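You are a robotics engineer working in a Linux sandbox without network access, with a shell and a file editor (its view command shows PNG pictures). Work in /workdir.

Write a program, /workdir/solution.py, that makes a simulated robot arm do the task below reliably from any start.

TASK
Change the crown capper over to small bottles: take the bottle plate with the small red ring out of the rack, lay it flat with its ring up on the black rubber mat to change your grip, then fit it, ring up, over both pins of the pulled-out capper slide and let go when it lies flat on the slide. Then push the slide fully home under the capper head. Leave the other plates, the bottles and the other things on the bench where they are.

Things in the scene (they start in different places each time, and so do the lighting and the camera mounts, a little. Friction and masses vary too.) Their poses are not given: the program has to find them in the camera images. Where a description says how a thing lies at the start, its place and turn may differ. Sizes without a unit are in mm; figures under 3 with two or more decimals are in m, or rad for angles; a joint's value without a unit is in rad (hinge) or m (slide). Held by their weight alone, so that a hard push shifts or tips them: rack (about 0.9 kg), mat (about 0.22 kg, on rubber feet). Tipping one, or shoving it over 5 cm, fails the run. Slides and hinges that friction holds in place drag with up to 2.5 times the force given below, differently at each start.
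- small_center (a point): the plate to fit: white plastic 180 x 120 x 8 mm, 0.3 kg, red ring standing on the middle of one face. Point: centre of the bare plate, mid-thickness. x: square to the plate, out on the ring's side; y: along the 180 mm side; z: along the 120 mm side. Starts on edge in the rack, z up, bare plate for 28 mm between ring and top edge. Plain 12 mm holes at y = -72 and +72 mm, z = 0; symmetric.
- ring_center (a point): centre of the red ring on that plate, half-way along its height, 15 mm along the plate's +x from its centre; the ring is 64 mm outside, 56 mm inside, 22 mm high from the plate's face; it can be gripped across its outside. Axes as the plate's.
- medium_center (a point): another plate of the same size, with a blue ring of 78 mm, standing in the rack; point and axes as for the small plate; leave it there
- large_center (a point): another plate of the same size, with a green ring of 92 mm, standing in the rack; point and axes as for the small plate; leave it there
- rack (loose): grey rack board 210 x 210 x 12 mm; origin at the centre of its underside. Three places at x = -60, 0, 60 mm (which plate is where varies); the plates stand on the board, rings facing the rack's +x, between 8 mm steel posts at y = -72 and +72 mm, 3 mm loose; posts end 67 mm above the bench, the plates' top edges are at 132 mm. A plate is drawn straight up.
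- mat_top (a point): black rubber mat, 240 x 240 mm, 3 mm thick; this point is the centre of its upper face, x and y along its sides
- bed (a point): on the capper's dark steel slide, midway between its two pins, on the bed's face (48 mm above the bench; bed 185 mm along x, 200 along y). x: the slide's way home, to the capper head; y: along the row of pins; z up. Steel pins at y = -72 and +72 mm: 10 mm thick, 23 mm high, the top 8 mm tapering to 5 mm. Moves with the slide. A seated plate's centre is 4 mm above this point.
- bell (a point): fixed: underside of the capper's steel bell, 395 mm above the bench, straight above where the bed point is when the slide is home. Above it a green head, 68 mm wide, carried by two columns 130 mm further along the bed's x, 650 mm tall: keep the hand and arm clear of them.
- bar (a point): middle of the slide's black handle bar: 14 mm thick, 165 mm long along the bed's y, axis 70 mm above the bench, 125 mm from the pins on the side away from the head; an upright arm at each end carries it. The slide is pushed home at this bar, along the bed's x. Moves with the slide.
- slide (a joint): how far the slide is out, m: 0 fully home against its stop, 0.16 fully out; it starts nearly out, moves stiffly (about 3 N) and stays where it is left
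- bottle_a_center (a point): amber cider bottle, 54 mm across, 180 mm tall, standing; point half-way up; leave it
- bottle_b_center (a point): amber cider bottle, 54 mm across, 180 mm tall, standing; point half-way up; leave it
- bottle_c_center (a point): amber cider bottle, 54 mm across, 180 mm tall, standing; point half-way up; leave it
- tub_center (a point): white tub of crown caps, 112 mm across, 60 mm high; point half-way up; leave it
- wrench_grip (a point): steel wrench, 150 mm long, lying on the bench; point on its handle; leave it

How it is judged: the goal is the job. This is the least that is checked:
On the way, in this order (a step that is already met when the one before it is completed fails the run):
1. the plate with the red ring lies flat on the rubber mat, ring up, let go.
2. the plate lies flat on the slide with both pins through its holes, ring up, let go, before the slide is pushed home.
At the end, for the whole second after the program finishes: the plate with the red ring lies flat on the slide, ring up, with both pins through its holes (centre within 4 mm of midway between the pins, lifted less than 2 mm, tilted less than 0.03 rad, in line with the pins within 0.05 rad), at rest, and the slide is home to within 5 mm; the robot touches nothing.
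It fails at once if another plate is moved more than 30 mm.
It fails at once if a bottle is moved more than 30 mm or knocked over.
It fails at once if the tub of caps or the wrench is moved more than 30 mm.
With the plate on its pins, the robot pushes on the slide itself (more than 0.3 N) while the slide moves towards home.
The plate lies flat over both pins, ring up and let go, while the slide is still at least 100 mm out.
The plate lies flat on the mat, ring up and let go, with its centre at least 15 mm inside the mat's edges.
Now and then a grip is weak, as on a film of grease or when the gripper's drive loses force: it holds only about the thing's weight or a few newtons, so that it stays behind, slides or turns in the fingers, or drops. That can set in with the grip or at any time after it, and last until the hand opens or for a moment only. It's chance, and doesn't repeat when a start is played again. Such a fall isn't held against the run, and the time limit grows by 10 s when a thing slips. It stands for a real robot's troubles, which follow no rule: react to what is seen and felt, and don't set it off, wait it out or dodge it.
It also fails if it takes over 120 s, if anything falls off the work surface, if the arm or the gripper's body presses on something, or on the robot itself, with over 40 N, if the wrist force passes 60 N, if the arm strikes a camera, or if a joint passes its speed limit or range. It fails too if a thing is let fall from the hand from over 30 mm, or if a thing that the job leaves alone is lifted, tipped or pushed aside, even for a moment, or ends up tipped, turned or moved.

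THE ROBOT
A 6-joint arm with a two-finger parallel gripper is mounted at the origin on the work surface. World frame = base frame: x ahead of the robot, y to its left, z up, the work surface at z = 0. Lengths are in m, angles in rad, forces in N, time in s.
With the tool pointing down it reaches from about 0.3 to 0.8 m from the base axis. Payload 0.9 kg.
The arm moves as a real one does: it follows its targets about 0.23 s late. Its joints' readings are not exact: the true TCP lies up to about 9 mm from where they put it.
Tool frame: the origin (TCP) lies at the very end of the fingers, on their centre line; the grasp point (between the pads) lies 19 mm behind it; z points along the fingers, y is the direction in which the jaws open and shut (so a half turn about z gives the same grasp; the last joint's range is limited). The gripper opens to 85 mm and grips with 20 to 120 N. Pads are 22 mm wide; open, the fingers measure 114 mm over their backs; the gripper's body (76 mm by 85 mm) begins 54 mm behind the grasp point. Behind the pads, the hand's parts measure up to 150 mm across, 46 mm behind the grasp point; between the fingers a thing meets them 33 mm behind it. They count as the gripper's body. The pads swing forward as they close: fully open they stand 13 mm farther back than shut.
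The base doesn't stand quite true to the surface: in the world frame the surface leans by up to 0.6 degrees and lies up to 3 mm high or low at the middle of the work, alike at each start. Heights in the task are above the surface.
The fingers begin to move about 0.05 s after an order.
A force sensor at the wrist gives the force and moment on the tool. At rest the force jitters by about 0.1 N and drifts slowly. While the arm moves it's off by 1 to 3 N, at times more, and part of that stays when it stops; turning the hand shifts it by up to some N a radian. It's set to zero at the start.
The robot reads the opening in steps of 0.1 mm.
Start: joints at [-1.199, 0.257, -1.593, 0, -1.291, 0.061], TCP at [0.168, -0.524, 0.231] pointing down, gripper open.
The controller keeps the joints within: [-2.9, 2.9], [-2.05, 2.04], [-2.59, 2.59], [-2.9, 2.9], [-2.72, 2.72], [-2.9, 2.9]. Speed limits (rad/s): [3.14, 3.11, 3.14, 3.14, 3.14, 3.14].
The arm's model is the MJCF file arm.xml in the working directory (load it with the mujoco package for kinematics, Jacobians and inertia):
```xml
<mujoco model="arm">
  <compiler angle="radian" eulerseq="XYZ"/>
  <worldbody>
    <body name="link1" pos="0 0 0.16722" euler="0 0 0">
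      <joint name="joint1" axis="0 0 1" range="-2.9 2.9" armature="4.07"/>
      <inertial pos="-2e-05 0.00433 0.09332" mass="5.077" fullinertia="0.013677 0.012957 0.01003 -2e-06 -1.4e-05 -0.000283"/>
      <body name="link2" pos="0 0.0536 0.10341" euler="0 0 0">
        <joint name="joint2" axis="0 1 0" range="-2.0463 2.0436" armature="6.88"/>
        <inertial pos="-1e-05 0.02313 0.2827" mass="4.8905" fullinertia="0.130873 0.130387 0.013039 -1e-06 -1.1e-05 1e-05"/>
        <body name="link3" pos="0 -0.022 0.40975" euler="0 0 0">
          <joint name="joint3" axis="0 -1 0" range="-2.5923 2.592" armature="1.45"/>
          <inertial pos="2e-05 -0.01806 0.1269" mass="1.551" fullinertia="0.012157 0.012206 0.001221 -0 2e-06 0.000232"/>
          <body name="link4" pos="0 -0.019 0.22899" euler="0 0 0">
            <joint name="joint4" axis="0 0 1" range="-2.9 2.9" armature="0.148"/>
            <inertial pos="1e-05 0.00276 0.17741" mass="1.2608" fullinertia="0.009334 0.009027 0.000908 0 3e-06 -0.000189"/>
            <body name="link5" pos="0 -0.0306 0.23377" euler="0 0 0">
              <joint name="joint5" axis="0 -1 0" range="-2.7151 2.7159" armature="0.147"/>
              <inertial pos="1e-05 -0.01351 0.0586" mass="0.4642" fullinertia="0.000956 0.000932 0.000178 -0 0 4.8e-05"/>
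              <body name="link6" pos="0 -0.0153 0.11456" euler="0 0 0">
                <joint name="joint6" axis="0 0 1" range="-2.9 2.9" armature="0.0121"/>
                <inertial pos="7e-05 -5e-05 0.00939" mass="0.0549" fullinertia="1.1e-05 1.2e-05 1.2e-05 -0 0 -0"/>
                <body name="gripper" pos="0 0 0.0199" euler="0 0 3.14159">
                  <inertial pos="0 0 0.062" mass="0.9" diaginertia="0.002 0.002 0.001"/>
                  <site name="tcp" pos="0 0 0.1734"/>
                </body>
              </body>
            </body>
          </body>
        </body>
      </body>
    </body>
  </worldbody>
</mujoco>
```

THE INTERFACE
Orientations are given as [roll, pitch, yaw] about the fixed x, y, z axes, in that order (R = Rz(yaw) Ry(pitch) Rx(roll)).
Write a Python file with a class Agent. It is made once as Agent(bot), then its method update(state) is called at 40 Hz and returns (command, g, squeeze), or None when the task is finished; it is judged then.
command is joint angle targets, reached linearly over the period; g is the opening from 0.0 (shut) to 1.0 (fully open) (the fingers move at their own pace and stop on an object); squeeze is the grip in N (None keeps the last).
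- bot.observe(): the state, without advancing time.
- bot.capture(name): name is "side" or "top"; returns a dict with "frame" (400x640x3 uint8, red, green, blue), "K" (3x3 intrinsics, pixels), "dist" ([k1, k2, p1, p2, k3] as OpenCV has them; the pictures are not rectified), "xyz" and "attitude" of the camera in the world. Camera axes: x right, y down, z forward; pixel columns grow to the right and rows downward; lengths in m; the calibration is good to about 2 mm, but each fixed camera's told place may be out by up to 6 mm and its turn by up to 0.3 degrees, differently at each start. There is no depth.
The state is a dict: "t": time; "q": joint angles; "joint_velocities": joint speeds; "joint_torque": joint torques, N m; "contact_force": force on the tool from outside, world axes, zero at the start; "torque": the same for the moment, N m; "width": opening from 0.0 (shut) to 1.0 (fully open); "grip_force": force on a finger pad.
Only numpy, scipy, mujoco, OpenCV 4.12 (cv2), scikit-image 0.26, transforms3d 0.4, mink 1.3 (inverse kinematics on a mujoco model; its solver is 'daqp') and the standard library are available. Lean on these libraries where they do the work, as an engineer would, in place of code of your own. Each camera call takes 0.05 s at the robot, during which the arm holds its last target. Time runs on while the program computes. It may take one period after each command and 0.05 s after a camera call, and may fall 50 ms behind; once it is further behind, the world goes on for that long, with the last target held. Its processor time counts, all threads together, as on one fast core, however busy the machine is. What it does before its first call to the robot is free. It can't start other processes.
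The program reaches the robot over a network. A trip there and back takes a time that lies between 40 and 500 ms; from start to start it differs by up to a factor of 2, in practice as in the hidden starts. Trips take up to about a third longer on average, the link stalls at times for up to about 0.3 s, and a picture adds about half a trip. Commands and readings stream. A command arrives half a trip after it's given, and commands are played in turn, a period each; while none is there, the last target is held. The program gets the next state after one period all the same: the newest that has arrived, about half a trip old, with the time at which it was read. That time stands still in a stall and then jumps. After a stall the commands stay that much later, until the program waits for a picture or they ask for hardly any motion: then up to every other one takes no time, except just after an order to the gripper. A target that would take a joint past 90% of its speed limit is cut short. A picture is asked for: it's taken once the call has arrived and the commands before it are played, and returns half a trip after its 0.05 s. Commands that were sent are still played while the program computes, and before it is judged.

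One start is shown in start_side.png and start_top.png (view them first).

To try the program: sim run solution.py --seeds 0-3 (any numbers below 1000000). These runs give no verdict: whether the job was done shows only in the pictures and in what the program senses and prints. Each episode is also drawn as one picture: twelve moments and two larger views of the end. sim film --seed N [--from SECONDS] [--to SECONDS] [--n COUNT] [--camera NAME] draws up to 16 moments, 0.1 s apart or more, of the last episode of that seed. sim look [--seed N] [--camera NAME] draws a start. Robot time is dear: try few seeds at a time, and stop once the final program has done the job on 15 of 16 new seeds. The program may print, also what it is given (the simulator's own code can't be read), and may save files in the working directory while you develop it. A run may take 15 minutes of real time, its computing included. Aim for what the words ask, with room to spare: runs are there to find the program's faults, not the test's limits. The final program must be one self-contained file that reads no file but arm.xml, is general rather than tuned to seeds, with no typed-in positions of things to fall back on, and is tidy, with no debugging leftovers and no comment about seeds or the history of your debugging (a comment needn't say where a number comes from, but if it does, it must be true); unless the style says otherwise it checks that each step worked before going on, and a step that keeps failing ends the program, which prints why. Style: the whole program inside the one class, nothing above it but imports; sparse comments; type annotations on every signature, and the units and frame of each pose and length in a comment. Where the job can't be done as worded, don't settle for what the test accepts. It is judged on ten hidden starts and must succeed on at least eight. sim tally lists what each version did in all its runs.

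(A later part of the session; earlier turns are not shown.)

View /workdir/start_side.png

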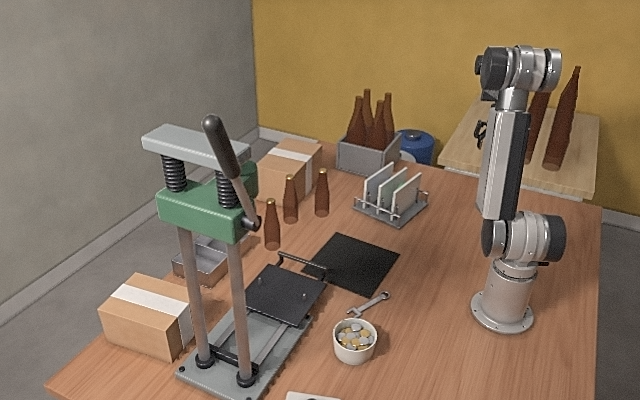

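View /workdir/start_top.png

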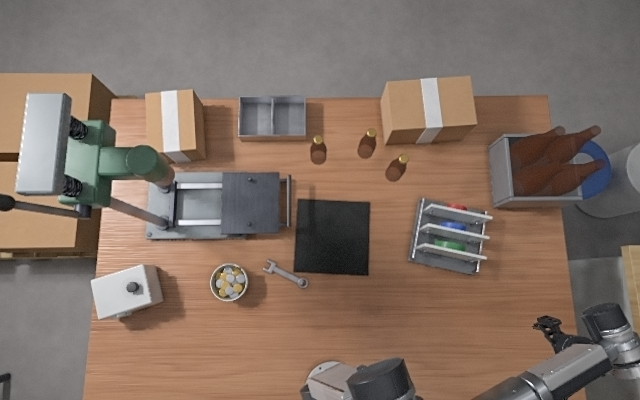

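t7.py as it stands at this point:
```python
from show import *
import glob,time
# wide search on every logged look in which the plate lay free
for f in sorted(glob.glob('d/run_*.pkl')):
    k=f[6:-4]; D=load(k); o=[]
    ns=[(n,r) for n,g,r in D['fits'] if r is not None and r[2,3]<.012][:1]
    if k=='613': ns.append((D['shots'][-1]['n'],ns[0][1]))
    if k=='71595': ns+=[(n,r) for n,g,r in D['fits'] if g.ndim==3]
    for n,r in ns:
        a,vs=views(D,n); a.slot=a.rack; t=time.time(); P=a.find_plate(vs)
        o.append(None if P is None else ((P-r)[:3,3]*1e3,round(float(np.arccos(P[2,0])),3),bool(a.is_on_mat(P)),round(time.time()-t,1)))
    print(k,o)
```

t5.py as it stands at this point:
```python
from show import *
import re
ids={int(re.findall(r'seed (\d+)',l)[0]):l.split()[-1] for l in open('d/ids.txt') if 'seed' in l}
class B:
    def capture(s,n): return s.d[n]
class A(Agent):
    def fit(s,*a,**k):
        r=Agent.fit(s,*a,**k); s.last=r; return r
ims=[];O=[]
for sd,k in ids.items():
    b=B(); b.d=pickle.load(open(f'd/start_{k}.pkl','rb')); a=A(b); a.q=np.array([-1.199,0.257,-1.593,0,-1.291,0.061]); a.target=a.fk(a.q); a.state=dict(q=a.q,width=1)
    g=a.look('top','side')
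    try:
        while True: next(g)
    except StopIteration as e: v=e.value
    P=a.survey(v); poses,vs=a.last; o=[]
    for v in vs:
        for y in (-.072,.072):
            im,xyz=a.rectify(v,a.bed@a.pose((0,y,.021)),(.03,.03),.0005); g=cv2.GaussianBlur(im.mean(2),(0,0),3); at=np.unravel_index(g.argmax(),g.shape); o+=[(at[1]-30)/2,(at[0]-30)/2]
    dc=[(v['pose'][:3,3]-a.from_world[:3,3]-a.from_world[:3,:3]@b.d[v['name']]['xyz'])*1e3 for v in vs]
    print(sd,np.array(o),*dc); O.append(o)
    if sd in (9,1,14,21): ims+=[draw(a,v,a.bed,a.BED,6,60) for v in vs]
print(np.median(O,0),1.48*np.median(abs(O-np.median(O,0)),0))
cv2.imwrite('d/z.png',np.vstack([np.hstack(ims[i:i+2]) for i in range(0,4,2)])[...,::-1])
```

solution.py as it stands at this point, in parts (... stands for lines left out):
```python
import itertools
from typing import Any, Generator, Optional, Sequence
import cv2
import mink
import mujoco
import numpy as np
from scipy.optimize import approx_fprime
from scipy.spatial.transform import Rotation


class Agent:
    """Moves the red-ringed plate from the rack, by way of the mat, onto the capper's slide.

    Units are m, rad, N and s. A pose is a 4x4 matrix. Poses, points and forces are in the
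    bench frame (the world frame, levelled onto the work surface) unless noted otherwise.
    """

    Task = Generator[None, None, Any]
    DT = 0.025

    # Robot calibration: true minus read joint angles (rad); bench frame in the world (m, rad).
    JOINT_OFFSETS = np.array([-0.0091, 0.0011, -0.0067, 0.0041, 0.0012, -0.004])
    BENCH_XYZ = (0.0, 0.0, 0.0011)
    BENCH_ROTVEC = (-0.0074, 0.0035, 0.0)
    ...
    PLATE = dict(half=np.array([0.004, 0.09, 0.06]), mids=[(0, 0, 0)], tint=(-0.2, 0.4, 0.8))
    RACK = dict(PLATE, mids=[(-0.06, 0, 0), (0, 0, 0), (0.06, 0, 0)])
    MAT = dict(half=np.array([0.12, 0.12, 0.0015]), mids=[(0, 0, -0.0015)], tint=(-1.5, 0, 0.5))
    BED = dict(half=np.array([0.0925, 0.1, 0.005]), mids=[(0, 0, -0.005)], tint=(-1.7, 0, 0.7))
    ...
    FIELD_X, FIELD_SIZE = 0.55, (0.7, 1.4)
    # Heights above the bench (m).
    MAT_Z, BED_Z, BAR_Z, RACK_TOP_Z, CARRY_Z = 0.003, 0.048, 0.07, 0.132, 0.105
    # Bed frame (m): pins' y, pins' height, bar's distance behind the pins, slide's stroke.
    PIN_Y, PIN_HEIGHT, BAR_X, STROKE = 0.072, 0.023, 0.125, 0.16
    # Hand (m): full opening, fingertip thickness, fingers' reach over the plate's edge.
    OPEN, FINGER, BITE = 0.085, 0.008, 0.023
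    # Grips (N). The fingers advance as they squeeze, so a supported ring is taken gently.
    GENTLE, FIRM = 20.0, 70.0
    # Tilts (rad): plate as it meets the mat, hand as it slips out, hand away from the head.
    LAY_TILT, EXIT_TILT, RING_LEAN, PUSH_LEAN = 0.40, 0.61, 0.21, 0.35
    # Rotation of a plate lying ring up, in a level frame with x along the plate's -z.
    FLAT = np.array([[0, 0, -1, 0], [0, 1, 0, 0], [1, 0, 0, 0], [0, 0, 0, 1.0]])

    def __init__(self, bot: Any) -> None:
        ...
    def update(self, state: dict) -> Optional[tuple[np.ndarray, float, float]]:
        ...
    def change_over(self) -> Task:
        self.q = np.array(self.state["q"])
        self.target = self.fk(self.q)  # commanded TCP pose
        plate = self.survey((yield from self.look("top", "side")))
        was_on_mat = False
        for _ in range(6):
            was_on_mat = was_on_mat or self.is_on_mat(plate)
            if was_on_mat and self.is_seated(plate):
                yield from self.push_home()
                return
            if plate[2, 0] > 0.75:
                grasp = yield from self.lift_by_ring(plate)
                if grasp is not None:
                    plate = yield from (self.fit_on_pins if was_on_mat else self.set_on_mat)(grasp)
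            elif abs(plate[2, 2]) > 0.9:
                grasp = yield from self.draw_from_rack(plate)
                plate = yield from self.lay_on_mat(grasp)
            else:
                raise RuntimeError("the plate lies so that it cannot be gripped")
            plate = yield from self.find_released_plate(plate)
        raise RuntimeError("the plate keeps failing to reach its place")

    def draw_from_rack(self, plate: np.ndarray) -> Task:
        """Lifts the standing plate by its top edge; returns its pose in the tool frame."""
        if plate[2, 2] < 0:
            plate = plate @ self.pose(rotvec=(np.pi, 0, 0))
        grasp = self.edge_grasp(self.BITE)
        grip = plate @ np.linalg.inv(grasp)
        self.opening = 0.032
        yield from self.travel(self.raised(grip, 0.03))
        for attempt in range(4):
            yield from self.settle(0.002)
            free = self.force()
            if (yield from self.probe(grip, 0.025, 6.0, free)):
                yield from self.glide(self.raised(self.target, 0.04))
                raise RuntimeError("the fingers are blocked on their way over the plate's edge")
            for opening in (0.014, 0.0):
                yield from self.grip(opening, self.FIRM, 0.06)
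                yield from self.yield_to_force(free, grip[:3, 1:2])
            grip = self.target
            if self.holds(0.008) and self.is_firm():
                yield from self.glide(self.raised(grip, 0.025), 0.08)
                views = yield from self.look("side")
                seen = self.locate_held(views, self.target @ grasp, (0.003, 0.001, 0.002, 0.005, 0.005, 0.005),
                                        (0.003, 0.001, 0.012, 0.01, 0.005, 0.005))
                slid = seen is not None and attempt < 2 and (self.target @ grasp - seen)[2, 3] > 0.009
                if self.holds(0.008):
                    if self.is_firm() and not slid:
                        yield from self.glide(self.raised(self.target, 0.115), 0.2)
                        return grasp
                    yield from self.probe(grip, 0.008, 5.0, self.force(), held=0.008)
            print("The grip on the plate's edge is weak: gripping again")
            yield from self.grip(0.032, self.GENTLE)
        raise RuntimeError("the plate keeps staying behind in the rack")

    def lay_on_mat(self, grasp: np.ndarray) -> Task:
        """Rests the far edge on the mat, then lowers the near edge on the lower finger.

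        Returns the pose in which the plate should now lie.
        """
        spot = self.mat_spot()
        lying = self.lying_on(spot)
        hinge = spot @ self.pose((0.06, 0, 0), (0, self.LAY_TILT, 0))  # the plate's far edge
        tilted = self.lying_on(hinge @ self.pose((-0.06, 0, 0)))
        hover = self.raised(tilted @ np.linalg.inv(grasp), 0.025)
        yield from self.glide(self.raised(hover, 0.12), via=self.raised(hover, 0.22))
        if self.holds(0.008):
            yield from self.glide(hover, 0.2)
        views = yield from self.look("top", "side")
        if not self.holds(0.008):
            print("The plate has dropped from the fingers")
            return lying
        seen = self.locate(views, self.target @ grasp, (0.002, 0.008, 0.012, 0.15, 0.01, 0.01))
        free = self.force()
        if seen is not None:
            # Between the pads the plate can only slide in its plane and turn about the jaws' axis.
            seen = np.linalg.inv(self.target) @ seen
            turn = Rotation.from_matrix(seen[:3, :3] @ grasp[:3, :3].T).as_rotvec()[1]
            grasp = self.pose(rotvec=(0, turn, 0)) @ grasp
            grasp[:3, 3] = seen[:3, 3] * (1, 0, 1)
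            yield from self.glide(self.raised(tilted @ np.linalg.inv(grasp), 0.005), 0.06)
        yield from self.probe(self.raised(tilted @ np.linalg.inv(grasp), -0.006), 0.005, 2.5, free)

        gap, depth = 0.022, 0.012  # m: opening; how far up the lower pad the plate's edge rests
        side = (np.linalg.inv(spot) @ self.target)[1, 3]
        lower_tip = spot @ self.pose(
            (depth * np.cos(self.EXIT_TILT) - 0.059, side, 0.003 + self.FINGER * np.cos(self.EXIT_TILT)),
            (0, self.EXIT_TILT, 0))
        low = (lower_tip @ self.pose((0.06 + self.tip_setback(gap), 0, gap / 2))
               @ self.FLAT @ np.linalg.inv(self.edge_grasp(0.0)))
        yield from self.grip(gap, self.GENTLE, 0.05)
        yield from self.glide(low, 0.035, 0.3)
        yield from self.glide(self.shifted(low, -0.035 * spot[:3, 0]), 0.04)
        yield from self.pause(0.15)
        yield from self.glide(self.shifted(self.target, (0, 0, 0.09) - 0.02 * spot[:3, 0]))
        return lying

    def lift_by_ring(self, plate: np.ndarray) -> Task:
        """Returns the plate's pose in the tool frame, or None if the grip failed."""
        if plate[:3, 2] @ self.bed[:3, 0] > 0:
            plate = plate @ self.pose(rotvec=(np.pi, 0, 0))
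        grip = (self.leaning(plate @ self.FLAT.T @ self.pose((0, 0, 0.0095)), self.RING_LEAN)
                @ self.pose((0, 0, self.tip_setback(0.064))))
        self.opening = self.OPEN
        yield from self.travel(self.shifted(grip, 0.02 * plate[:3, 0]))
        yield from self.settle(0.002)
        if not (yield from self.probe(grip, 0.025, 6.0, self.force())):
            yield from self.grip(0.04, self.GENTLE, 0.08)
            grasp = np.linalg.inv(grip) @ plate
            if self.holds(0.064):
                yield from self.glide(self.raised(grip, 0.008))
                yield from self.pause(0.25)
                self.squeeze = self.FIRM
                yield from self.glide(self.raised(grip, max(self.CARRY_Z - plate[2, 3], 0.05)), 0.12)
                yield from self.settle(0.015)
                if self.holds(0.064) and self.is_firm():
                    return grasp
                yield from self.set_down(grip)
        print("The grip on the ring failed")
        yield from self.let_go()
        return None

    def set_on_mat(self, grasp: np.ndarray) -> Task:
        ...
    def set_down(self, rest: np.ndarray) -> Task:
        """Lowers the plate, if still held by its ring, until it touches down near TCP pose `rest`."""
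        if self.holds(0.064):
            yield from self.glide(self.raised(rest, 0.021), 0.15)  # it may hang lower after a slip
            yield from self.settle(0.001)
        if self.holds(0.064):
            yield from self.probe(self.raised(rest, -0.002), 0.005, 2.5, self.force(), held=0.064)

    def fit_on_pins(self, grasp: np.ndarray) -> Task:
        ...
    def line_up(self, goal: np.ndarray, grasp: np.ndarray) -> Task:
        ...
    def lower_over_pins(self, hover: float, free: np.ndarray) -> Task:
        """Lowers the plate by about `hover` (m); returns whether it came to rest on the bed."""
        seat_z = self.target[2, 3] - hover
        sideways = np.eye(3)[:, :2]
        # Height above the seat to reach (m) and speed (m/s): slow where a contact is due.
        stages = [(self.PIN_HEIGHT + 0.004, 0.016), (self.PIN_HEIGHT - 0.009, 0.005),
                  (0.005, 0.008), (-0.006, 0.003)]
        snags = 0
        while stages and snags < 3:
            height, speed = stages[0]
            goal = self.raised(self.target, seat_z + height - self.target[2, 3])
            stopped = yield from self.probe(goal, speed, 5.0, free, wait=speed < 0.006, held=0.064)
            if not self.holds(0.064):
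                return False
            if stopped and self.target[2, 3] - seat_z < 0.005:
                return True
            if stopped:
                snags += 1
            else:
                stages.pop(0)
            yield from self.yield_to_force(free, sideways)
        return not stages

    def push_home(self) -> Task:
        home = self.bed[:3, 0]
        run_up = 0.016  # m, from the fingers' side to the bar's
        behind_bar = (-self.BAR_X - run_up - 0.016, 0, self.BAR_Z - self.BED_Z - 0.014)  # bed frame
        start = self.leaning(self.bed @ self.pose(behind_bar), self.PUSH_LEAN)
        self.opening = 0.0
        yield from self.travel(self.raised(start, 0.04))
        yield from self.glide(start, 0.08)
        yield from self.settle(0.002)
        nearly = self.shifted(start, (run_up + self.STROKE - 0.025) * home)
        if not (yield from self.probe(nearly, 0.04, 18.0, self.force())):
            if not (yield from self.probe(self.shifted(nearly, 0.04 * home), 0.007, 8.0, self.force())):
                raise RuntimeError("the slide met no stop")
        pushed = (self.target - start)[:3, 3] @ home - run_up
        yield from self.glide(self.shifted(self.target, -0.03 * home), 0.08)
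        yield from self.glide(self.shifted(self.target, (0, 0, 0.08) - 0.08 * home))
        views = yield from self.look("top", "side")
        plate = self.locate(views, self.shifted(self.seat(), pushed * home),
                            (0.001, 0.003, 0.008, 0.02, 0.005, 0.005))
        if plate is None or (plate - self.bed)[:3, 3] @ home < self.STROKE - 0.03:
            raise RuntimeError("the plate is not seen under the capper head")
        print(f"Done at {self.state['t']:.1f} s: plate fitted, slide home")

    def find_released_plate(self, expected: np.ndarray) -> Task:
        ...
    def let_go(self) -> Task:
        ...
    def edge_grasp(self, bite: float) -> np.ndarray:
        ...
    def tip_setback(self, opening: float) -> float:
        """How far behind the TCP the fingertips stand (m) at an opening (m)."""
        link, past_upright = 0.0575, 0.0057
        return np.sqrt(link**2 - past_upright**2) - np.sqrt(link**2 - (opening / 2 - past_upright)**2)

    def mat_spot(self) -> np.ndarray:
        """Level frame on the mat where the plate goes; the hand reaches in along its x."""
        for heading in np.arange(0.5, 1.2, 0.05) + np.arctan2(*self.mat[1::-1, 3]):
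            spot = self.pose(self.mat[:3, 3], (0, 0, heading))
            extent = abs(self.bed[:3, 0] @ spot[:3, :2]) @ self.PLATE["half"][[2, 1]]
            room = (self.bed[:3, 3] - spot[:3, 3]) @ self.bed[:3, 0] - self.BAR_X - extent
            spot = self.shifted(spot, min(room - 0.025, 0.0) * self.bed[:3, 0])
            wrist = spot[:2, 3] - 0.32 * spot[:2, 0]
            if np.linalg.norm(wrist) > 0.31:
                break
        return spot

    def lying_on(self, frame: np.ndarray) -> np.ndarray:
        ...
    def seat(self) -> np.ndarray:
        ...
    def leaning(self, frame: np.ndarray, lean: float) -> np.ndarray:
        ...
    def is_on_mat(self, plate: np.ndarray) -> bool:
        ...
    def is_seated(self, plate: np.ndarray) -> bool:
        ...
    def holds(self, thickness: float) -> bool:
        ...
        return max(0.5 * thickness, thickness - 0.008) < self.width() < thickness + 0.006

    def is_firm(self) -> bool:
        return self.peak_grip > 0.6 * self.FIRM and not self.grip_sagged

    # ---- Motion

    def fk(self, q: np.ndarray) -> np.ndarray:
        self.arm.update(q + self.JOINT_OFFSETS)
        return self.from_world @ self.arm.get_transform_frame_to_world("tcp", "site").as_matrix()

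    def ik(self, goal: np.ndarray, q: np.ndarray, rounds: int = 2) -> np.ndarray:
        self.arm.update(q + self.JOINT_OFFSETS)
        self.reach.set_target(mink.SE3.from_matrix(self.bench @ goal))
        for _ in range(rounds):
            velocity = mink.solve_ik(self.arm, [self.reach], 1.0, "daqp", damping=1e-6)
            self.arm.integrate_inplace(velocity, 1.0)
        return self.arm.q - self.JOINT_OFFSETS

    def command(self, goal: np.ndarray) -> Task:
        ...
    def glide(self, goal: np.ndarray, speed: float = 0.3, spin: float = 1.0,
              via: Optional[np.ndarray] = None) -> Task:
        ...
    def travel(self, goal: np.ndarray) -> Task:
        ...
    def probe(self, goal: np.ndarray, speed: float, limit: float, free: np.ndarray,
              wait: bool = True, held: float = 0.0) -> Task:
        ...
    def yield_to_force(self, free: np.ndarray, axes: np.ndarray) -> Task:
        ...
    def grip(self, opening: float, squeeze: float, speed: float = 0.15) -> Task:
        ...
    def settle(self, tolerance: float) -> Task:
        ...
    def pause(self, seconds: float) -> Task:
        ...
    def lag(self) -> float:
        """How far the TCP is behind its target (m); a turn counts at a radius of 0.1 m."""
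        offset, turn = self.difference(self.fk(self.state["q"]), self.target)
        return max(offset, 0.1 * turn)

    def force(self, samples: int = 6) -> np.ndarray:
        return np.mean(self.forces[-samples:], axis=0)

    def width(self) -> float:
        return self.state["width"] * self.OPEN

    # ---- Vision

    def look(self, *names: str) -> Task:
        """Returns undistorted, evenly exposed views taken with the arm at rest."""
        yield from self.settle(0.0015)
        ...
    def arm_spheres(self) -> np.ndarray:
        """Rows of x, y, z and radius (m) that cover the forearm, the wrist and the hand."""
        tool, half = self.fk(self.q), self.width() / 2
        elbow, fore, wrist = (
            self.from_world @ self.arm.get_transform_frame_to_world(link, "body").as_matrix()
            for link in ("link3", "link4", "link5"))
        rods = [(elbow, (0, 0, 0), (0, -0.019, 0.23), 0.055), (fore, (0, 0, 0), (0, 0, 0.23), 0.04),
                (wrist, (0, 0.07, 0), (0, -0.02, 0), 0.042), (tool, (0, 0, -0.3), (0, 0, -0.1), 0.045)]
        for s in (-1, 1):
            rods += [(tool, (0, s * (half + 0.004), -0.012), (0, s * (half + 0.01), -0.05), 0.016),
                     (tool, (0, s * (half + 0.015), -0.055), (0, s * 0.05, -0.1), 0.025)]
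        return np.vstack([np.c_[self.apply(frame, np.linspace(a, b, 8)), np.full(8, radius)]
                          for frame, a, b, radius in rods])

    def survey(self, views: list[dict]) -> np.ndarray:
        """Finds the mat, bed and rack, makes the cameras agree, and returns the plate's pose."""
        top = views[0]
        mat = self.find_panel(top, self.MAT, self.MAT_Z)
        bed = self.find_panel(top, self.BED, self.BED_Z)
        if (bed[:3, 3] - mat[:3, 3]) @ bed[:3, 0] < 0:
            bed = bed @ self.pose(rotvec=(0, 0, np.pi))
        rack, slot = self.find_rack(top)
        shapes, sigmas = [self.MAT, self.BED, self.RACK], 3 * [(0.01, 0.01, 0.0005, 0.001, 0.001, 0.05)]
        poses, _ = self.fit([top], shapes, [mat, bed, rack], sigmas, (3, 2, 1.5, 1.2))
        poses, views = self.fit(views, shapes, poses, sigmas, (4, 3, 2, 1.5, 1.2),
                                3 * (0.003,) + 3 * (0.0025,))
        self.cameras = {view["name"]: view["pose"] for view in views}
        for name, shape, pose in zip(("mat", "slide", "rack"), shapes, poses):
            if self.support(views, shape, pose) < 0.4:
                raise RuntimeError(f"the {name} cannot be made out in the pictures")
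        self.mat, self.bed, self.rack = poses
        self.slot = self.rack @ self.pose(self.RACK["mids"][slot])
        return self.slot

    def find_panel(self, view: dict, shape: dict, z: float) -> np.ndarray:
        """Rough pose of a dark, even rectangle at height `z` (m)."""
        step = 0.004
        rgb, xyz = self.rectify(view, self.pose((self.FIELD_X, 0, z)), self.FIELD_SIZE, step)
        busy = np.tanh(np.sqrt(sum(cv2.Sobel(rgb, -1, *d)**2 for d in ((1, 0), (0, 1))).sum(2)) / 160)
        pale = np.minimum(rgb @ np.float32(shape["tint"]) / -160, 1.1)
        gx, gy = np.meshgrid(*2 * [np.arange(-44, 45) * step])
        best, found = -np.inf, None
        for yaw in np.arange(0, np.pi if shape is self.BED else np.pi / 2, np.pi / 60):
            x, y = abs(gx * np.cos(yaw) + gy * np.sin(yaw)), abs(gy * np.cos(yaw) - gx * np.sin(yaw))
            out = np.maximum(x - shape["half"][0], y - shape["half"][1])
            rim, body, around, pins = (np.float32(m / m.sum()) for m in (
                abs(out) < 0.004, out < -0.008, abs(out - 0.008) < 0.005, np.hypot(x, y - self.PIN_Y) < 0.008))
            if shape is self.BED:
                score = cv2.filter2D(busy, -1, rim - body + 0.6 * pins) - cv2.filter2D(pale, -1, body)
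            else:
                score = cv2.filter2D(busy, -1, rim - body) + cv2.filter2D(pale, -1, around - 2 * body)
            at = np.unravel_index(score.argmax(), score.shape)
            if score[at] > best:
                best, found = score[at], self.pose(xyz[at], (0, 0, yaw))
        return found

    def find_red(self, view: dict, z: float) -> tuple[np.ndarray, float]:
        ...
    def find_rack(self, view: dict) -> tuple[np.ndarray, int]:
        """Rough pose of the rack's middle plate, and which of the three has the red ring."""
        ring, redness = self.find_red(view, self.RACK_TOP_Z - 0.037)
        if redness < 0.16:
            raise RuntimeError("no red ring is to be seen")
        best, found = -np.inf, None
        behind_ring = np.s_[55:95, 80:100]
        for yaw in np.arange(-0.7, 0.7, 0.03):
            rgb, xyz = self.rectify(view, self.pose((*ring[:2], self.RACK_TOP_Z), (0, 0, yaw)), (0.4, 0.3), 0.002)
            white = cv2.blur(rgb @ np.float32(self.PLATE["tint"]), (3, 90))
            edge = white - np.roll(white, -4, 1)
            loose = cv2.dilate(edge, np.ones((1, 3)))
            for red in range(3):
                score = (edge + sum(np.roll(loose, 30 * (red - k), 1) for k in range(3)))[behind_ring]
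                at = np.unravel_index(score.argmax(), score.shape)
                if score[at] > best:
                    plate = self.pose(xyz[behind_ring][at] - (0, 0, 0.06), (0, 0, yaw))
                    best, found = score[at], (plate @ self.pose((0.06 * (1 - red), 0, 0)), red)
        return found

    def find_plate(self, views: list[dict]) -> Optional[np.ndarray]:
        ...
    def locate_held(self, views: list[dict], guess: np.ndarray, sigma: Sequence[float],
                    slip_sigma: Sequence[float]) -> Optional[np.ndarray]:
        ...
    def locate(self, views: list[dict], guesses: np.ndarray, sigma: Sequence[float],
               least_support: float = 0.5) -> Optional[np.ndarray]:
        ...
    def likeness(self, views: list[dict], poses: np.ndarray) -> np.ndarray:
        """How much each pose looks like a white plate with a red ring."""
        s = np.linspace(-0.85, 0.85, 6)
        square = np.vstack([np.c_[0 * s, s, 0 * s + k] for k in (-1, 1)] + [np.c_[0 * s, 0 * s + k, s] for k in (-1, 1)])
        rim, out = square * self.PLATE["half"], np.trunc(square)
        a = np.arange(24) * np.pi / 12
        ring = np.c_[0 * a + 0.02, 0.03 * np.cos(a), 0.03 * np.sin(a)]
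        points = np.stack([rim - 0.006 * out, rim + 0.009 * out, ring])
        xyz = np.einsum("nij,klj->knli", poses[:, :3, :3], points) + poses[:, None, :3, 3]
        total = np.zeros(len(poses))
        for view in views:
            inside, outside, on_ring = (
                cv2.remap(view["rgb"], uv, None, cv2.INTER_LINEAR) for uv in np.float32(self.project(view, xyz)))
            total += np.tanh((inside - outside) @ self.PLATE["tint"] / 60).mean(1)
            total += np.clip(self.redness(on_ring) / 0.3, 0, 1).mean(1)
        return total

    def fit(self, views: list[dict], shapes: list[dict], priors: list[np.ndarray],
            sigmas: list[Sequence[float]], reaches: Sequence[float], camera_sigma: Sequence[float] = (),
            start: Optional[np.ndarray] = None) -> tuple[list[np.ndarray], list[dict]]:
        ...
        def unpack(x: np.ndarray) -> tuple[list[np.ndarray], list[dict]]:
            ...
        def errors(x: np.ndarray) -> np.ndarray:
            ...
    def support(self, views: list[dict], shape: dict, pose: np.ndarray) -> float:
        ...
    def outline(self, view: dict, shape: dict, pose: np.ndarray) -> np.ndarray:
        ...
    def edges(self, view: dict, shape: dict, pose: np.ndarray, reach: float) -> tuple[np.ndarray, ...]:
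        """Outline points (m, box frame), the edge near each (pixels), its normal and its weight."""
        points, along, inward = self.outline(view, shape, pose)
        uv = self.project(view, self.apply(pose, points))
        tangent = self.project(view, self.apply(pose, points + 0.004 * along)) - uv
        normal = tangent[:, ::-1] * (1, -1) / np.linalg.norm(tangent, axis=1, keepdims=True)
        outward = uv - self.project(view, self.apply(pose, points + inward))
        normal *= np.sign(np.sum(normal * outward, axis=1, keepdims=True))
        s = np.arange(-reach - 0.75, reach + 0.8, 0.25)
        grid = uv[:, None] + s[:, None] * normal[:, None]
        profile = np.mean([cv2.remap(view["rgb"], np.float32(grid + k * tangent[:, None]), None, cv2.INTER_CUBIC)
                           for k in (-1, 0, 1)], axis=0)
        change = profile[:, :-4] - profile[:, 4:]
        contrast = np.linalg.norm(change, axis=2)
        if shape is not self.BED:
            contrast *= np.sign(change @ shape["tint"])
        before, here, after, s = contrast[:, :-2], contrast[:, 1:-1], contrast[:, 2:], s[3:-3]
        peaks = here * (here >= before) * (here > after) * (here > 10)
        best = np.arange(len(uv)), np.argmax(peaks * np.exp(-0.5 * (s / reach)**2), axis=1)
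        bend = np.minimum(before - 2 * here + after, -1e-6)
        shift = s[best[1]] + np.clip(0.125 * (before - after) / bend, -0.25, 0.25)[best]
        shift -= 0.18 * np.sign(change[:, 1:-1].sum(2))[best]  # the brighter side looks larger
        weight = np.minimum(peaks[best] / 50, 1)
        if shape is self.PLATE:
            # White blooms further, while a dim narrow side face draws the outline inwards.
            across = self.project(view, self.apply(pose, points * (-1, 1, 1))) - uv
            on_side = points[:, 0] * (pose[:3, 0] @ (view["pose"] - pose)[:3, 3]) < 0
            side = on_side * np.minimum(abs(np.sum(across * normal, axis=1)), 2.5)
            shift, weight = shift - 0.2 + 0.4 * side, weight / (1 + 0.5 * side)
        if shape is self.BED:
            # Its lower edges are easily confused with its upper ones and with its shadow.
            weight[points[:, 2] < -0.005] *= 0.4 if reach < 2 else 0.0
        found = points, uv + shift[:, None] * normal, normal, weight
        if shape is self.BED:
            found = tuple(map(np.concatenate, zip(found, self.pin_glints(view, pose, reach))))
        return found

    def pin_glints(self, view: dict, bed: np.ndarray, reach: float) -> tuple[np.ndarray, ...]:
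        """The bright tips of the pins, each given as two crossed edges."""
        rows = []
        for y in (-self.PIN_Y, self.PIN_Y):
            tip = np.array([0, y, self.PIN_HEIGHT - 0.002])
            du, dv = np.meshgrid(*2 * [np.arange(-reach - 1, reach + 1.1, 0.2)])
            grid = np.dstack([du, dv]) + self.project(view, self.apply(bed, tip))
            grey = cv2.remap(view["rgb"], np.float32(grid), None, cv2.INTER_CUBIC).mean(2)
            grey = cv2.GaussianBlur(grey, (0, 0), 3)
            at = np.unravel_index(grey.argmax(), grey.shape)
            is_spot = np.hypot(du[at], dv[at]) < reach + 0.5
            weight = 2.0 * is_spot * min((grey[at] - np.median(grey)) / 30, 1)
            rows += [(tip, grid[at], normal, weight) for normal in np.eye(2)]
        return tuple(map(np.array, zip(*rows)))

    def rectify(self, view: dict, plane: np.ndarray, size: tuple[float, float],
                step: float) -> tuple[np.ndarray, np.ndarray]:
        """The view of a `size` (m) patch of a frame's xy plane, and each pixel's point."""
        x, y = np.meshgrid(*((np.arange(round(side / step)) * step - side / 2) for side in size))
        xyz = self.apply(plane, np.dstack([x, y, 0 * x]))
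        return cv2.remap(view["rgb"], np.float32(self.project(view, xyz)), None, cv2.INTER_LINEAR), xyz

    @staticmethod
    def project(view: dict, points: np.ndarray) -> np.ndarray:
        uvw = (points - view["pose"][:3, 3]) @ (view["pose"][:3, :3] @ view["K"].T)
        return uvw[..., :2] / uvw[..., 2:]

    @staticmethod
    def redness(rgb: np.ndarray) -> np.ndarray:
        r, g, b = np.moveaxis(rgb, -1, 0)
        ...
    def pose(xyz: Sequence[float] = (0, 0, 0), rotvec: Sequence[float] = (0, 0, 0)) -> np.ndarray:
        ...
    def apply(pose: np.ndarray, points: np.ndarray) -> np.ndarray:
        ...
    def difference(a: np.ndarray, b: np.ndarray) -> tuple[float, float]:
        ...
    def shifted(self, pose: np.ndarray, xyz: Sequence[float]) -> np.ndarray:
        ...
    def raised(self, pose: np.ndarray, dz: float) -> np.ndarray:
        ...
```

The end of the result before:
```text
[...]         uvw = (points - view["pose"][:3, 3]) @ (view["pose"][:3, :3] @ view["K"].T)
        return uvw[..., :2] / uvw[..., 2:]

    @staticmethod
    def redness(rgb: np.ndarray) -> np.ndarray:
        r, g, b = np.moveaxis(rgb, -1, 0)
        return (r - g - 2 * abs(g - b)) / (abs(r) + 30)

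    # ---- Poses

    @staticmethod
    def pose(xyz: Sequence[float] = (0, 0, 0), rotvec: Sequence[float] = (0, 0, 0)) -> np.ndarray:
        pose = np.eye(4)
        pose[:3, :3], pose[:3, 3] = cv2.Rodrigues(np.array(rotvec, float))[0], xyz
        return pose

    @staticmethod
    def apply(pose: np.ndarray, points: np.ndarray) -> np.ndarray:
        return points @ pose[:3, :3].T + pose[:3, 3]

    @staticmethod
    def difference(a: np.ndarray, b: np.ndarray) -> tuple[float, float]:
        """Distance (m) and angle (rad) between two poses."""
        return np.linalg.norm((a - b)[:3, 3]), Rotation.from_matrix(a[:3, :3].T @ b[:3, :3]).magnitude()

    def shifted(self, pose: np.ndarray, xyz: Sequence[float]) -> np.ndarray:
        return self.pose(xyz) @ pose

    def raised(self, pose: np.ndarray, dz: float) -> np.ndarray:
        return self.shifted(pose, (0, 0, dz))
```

```bash
cd /workdir; python - <<'E'
s=open('solution.py').read()
def between(a,b,new):
    global s
    i=s.index(a); j=s.index(b,i); s=s[:i]+new+s[j:]
def rep(a,b):
    global s
    assert s.count(a)==1,(a,s.count(a)); s=s.replace(a,b)
s=s.replace("holds(0.008)","holds(self.EDGE)").replace("holds(0.064)","holds(self.RING)").replace("held=0.008","held=self.EDGE").replace("held=0.064","held=self.RING").replace("tip_setback(0.064)","tip_setback(self.RING)")
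rep("    # Grips (N).","    # What is gripped (m): the plate's thickness, the ring's outside.\n    EDGE, RING = 0.008, 0.064\n    # Grips (N).")
between("        nearly = self.shifted(start","        pushed = ",'''        free = self.force()
        nearly = self.shifted(start, (run_up + self.STROKE - 0.025) * home)
        stopped = yield from self.probe(nearly, 0.04, 18.0, free)
        drag = free if stopped else self.force()
        for _ in range(3):
            yield from self.probe(self.shifted(nearly, 0.04 * home), 0.007, 8.0, drag)
            if (drag - self.force()) @ home > 5.0:
                break
        else:
            raise RuntimeError("the slide met no firm stop")
''')
rep('''                seen = self.locate_held(views, self.target @ grasp, (0.003, 0.001, 0.002, 0.005, 0.005, 0.005),
''','''                seen = self.locate_held(views, self.target @ grasp,
                                        (0.003, 0.001, 0.002, 0.005, 0.005, 0.005),
''')
rep('''                abs(out) < 0.004, out < -0.008, abs(out - 0.008) < 0.005, np.hypot(x, y - self.PIN_Y) < 0.008))''','''                abs(out) < 0.004, out < -0.008, abs(out - 0.008) < 0.005,
                np.hypot(x, y - self.PIN_Y) < 0.008))''')
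rep('''        behind_ring = np.s_[55:95, 80:100]
''','''        step, pitch = 0.002, 30  # m a pixel; pixels from plate to plate
        behind_ring = np.s_[55:95, 80:100]
''')
rep('''            rgb, xyz = self.rectify(view, self.pose((*ring[:2], self.RACK_TOP_Z), (0, 0, yaw)), (0.4, 0.3), 0.002)
''','''            top_edges = self.pose((*ring[:2], self.RACK_TOP_Z), (0, 0, yaw))
            rgb, xyz = self.rectify(view, top_edges, (0.4, 0.3), step)
''')
rep("np.roll(loose, 30 * (red - k), 1)","np.roll(loose, pitch * (red - k), 1)")
rep('''        square = np.vstack([np.c_[0 * s, s, 0 * s + k] for k in (-1, 1)] + [np.c_[0 * s, 0 * s + k, s] for k in (-1, 1)])
''','''        square = np.array([p for k in (-1, 1) for t in s for p in ((0, t, k), (0, k, t))])
''')
rep("        points = np.stack([rim - 0.006 * out, rim + 0.009 * out, ring])","        points = np.stack([rim - 0.006 * out, rim + 0.009 * out, ring])  # m, plate frame")
rep('''            inside, outside, on_ring = (
                cv2.remap(view["rgb"], uv, None, cv2.INTER_LINEAR) for uv in np.float32(self.project(view, xyz)))''','''            inside, outside, on_ring = (self.sample(view, uv) for uv in self.project(view, xyz))''')
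rep('''        profile = np.mean([cv2.remap(view["rgb"], np.float32(grid + k * tangent[:, None]), None, cv2.INTER_CUBIC)
                           for k in (-1, 0, 1)], axis=0)''','''        profile = np.mean([self.sample(view, grid + k * tangent[:, None]) for k in (-1, 0, 1)], axis=0)''')
rep('''            grey = cv2.remap(view["rgb"], np.float32(grid), None, cv2.INTER_CUBIC).mean(2)
            grey = cv2.GaussianBlur(grey, (0, 0), 3)''','''            grey = cv2.GaussianBlur(self.sample(view, grid).mean(2), (0, 0), 3)''')
rep('''        return cv2.remap(view["rgb"], np.float32(self.project(view, xyz)), None, cv2.INTER_LINEAR), xyz

    @staticmethod
    def project(view: dict, points: np.ndarray) -> np.ndarray:
''','''        return cv2.remap(view["rgb"], np.float32(self.project(view, xyz)), None, cv2.INTER_LINEAR), xyz

    @staticmethod
    def sample(view: dict, pixels: np.ndarray) -> np.ndarray:
        return cv2.remap(view["rgb"], np.float32(pixels), None, cv2.INTER_CUBIC)

    @staticmethod
    def project(view: dict, points: np.ndarray) -> np.ndarray:
        """Pixels of points (m, bench frame)."""
''')
rep("def ik(self, goal: np.ndarray, q: np.ndarray, rounds: int = 2) -> np.ndarray:\n",'def ik(self, goal: np.ndarray, q: np.ndarray) -> np.ndarray:\n        """Joint targets (rad), near `q`, for a TCP pose (m, bench frame)."""\n'); rep("range(rounds)","range(2)")
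rep("def fk(self, q: np.ndarray) -> np.ndarray:\n",'def fk(self, q: np.ndarray) -> np.ndarray:\n        """The TCP pose (m, bench frame) at joint readings `q` (rad)."""\n')
rep("        self.target = self.fk(self.q)  # commanded TCP pose\n","        self.target = self.fk(self.q)  # commanded TCP pose (m, bench frame)\n")
rep("        grasp = self.edge_grasp(self.BITE)\n        grip = plate @ np.linalg.inv(grasp)\n","        grasp = self.edge_grasp(self.BITE)\n        grip = plate @ np.linalg.inv(grasp)  # TCP pose (m, bench frame)\n")
rep("            if plate[2, 0] > 0.75:","            if plate[2, 0] > 0.75:  # ring up"); rep("            elif abs(plate[2, 2]) > 0.9:","            elif abs(plate[2, 2]) > 0.9:  # on edge")
rep("        link, past_upright = 0.0575, 0.0057\n","        link, past_upright = 0.0575, 0.0057  # m: finger link; its end's overswing when shut\n")
rep('''"""Level frame on the mat where the plate goes; the hand reaches in along its x."""''','''"""Level frame (m, bench frame) on the mat for the plate; the hand reaches in along its x.

        The plate keeps clear of the slide's bar, and the wrist of the arm's base.
        """''')
rep("        rods = [(elbow,","        # Each rod: a frame, two ends in that frame (m) and a radius (m).\n        rods = [(elbow,")
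rep("        self.mat, self.bed, self.rack = poses\n","        self.mat, self.bed, self.rack = poses  # m, bench frame; the rack's is its middle plate's\n")
rep("        step = 0.004\n","        step = 0.004  # m a pixel\n")
rep('''    def width(self) -> float:
''','''    def width(self) -> float:
        """The fingers' opening (m)."""
''')
rep('''    Units are m, rad, N and s. A pose is a 4x4 matrix. Poses, points and forces are in the
    bench frame (the world frame, levelled onto the work surface) unless noted otherwise.
''','''    Units are m, rad, N and s. A pose is a 4x4 matrix. Poses, points and forces are in the
    bench frame (the world frame, levelled onto the work surface) unless noted otherwise.
    A `grasp` is the plate's pose in the tool frame. In `frame @ self.pose(xyz)`, xyz is in
    that frame. A Task is a generator that yields once for each command.
''')
open('solution.py','w').write(s)
E
awk 'length>110{print FNR": "length}' solution.py; python t7.py | cut -c1-110 | head -8; python t5.py | tail -1; sim run solution.py --seeds 100-107 | cut -c1-150
```

```text
30567 [(array([-0. ,  0. , -0.2]), 0.006, True, 0.2)]
32263 [(array([-0. ,  0.2, -1.1]), 0.013, True, 0.2)]
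33392 [(array([ 0.1, -0.1, -1.3]), 0.005, True, 0.2)]
34954 [(array([-0.1,  0.6, -0.2]), 0.006, True, 0.2)]
35867 [(array([-0. ,  0.4,  0.4]), 0.019, True, 0.2)]
39161 [(array([ 0. , -0.2,  0.4]), 0.017, True, 0.1)]
39317 [(array([-0.3,  0. ,  2.1]), 0.024, True, 0.1)]
40768 [(array([-0. , -0.1,  0.9]), 0.016, True, 0.2)]
[ 0.5 -0.2  0.5  0.  -0.5 -0.5 -0.5 -0.5] [0.4 1.1 0.7 0.7 0.7 0.7 0.7 0.7]
seed 100: ran (72.85 s, 0.71 s of it while the program computed)
  peaks (forces smoothed over 0.04 s; joint_speed as a share of its limit): {'wrist_N': 28.52, 'joint_speed': 0.56}
  printed:
    The grip on the ring failed
    Done at 71.2 s: plate fitted, slide home
seed 101: ran (59.72 s, 0.69 s of it while the program computed)
  peaks (forces smoothed over 0.04 s; joint_speed as a share of its limit): {'wrist_N': 28.12, 'joint_speed': 0.5}
  printed:
    Done at 58.1 s: plate fitted, slide home
seed 102: ran (62.68 s, 0.74 s of it while the program computed)
  peaks (forces smoothed over 0.04 s; joint_speed as a share of its limit): {'wrist_N': 27.65, 'joint_speed': 0.51}
  printed:
    The grip on the plate's edge is weak: gripping again
    Done at 61.1 s: plate fitted, slide home
seed 103: ran (67.53 s, 0.71 s of it while the program computed)
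  peaks (forces smoothed over 0.04 s; joint_speed as a share of its limit): {'wrist_N': 23.12, 'joint_speed': 0.53}
  printed:
    Done at 65.9 s: plate fitted, slide home
seed 104: ran (60.55 s, 0.84 s of it while the program computed)
  peaks (forces smoothed over 0.04 s; joint_speed as a share of its limit): {'wrist_N': 29.29, 'joint_speed': 0.49}
  printed:
    Done at 59.0 s: plate fitted, slide home
seed 105: ran (61.29 s, 0.74 s of it while the program computed)
  peaks (forces smoothed over 0.04 s; joint_speed as a share of its limit): {'wrist_N': 27.27, 'joint_speed': 0.53}
  printed:
    Done at 59.7 s: plate fitted, slide home
seed 106: ran (78.36 s, 0.8 s of it while the program computed)
  peaks (forces smoothed over 0.04 s; joint_speed as a share of its limit): {'wrist_N': 27.05, 'joint_speed': 0.56}
  printed:
    The grip on the plate's edge is weak: gripping again
    The grip on the ring failed
    Done at 76.8 s: plate fitted, slide home
seed 107: ran (57.93 s, 0.77 s of it while the program computed)
  peaks (forces smoothed over 0.04 s; joint_speed as a share of its limit): {'wrist_N': 23.32, 'joint_speed': 0.51}
  printed:
    Done at 56.4 s: plate fitted, slide home
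seed 100 drawn, picture: /workdir/pics/film_67_100.png
seed 101 drawn, picture: /workdir/pics/film_67_101.png
seed 102 drawn, picture: /workdir/pics/film_67_102.png
seed 103 drawn, picture: /workdir/pics/film_67_103.png
seed 104 drawn, picture: /workdir/pics/film_67_104.png
seed 105 drawn, picture: /workdir/pics/film_67_105.png
seed 106 drawn, picture: /workdir/pics/film_67_106.png
seed 107 drawn, picture: /workdir/pics/film_67_107.png
8 run
```

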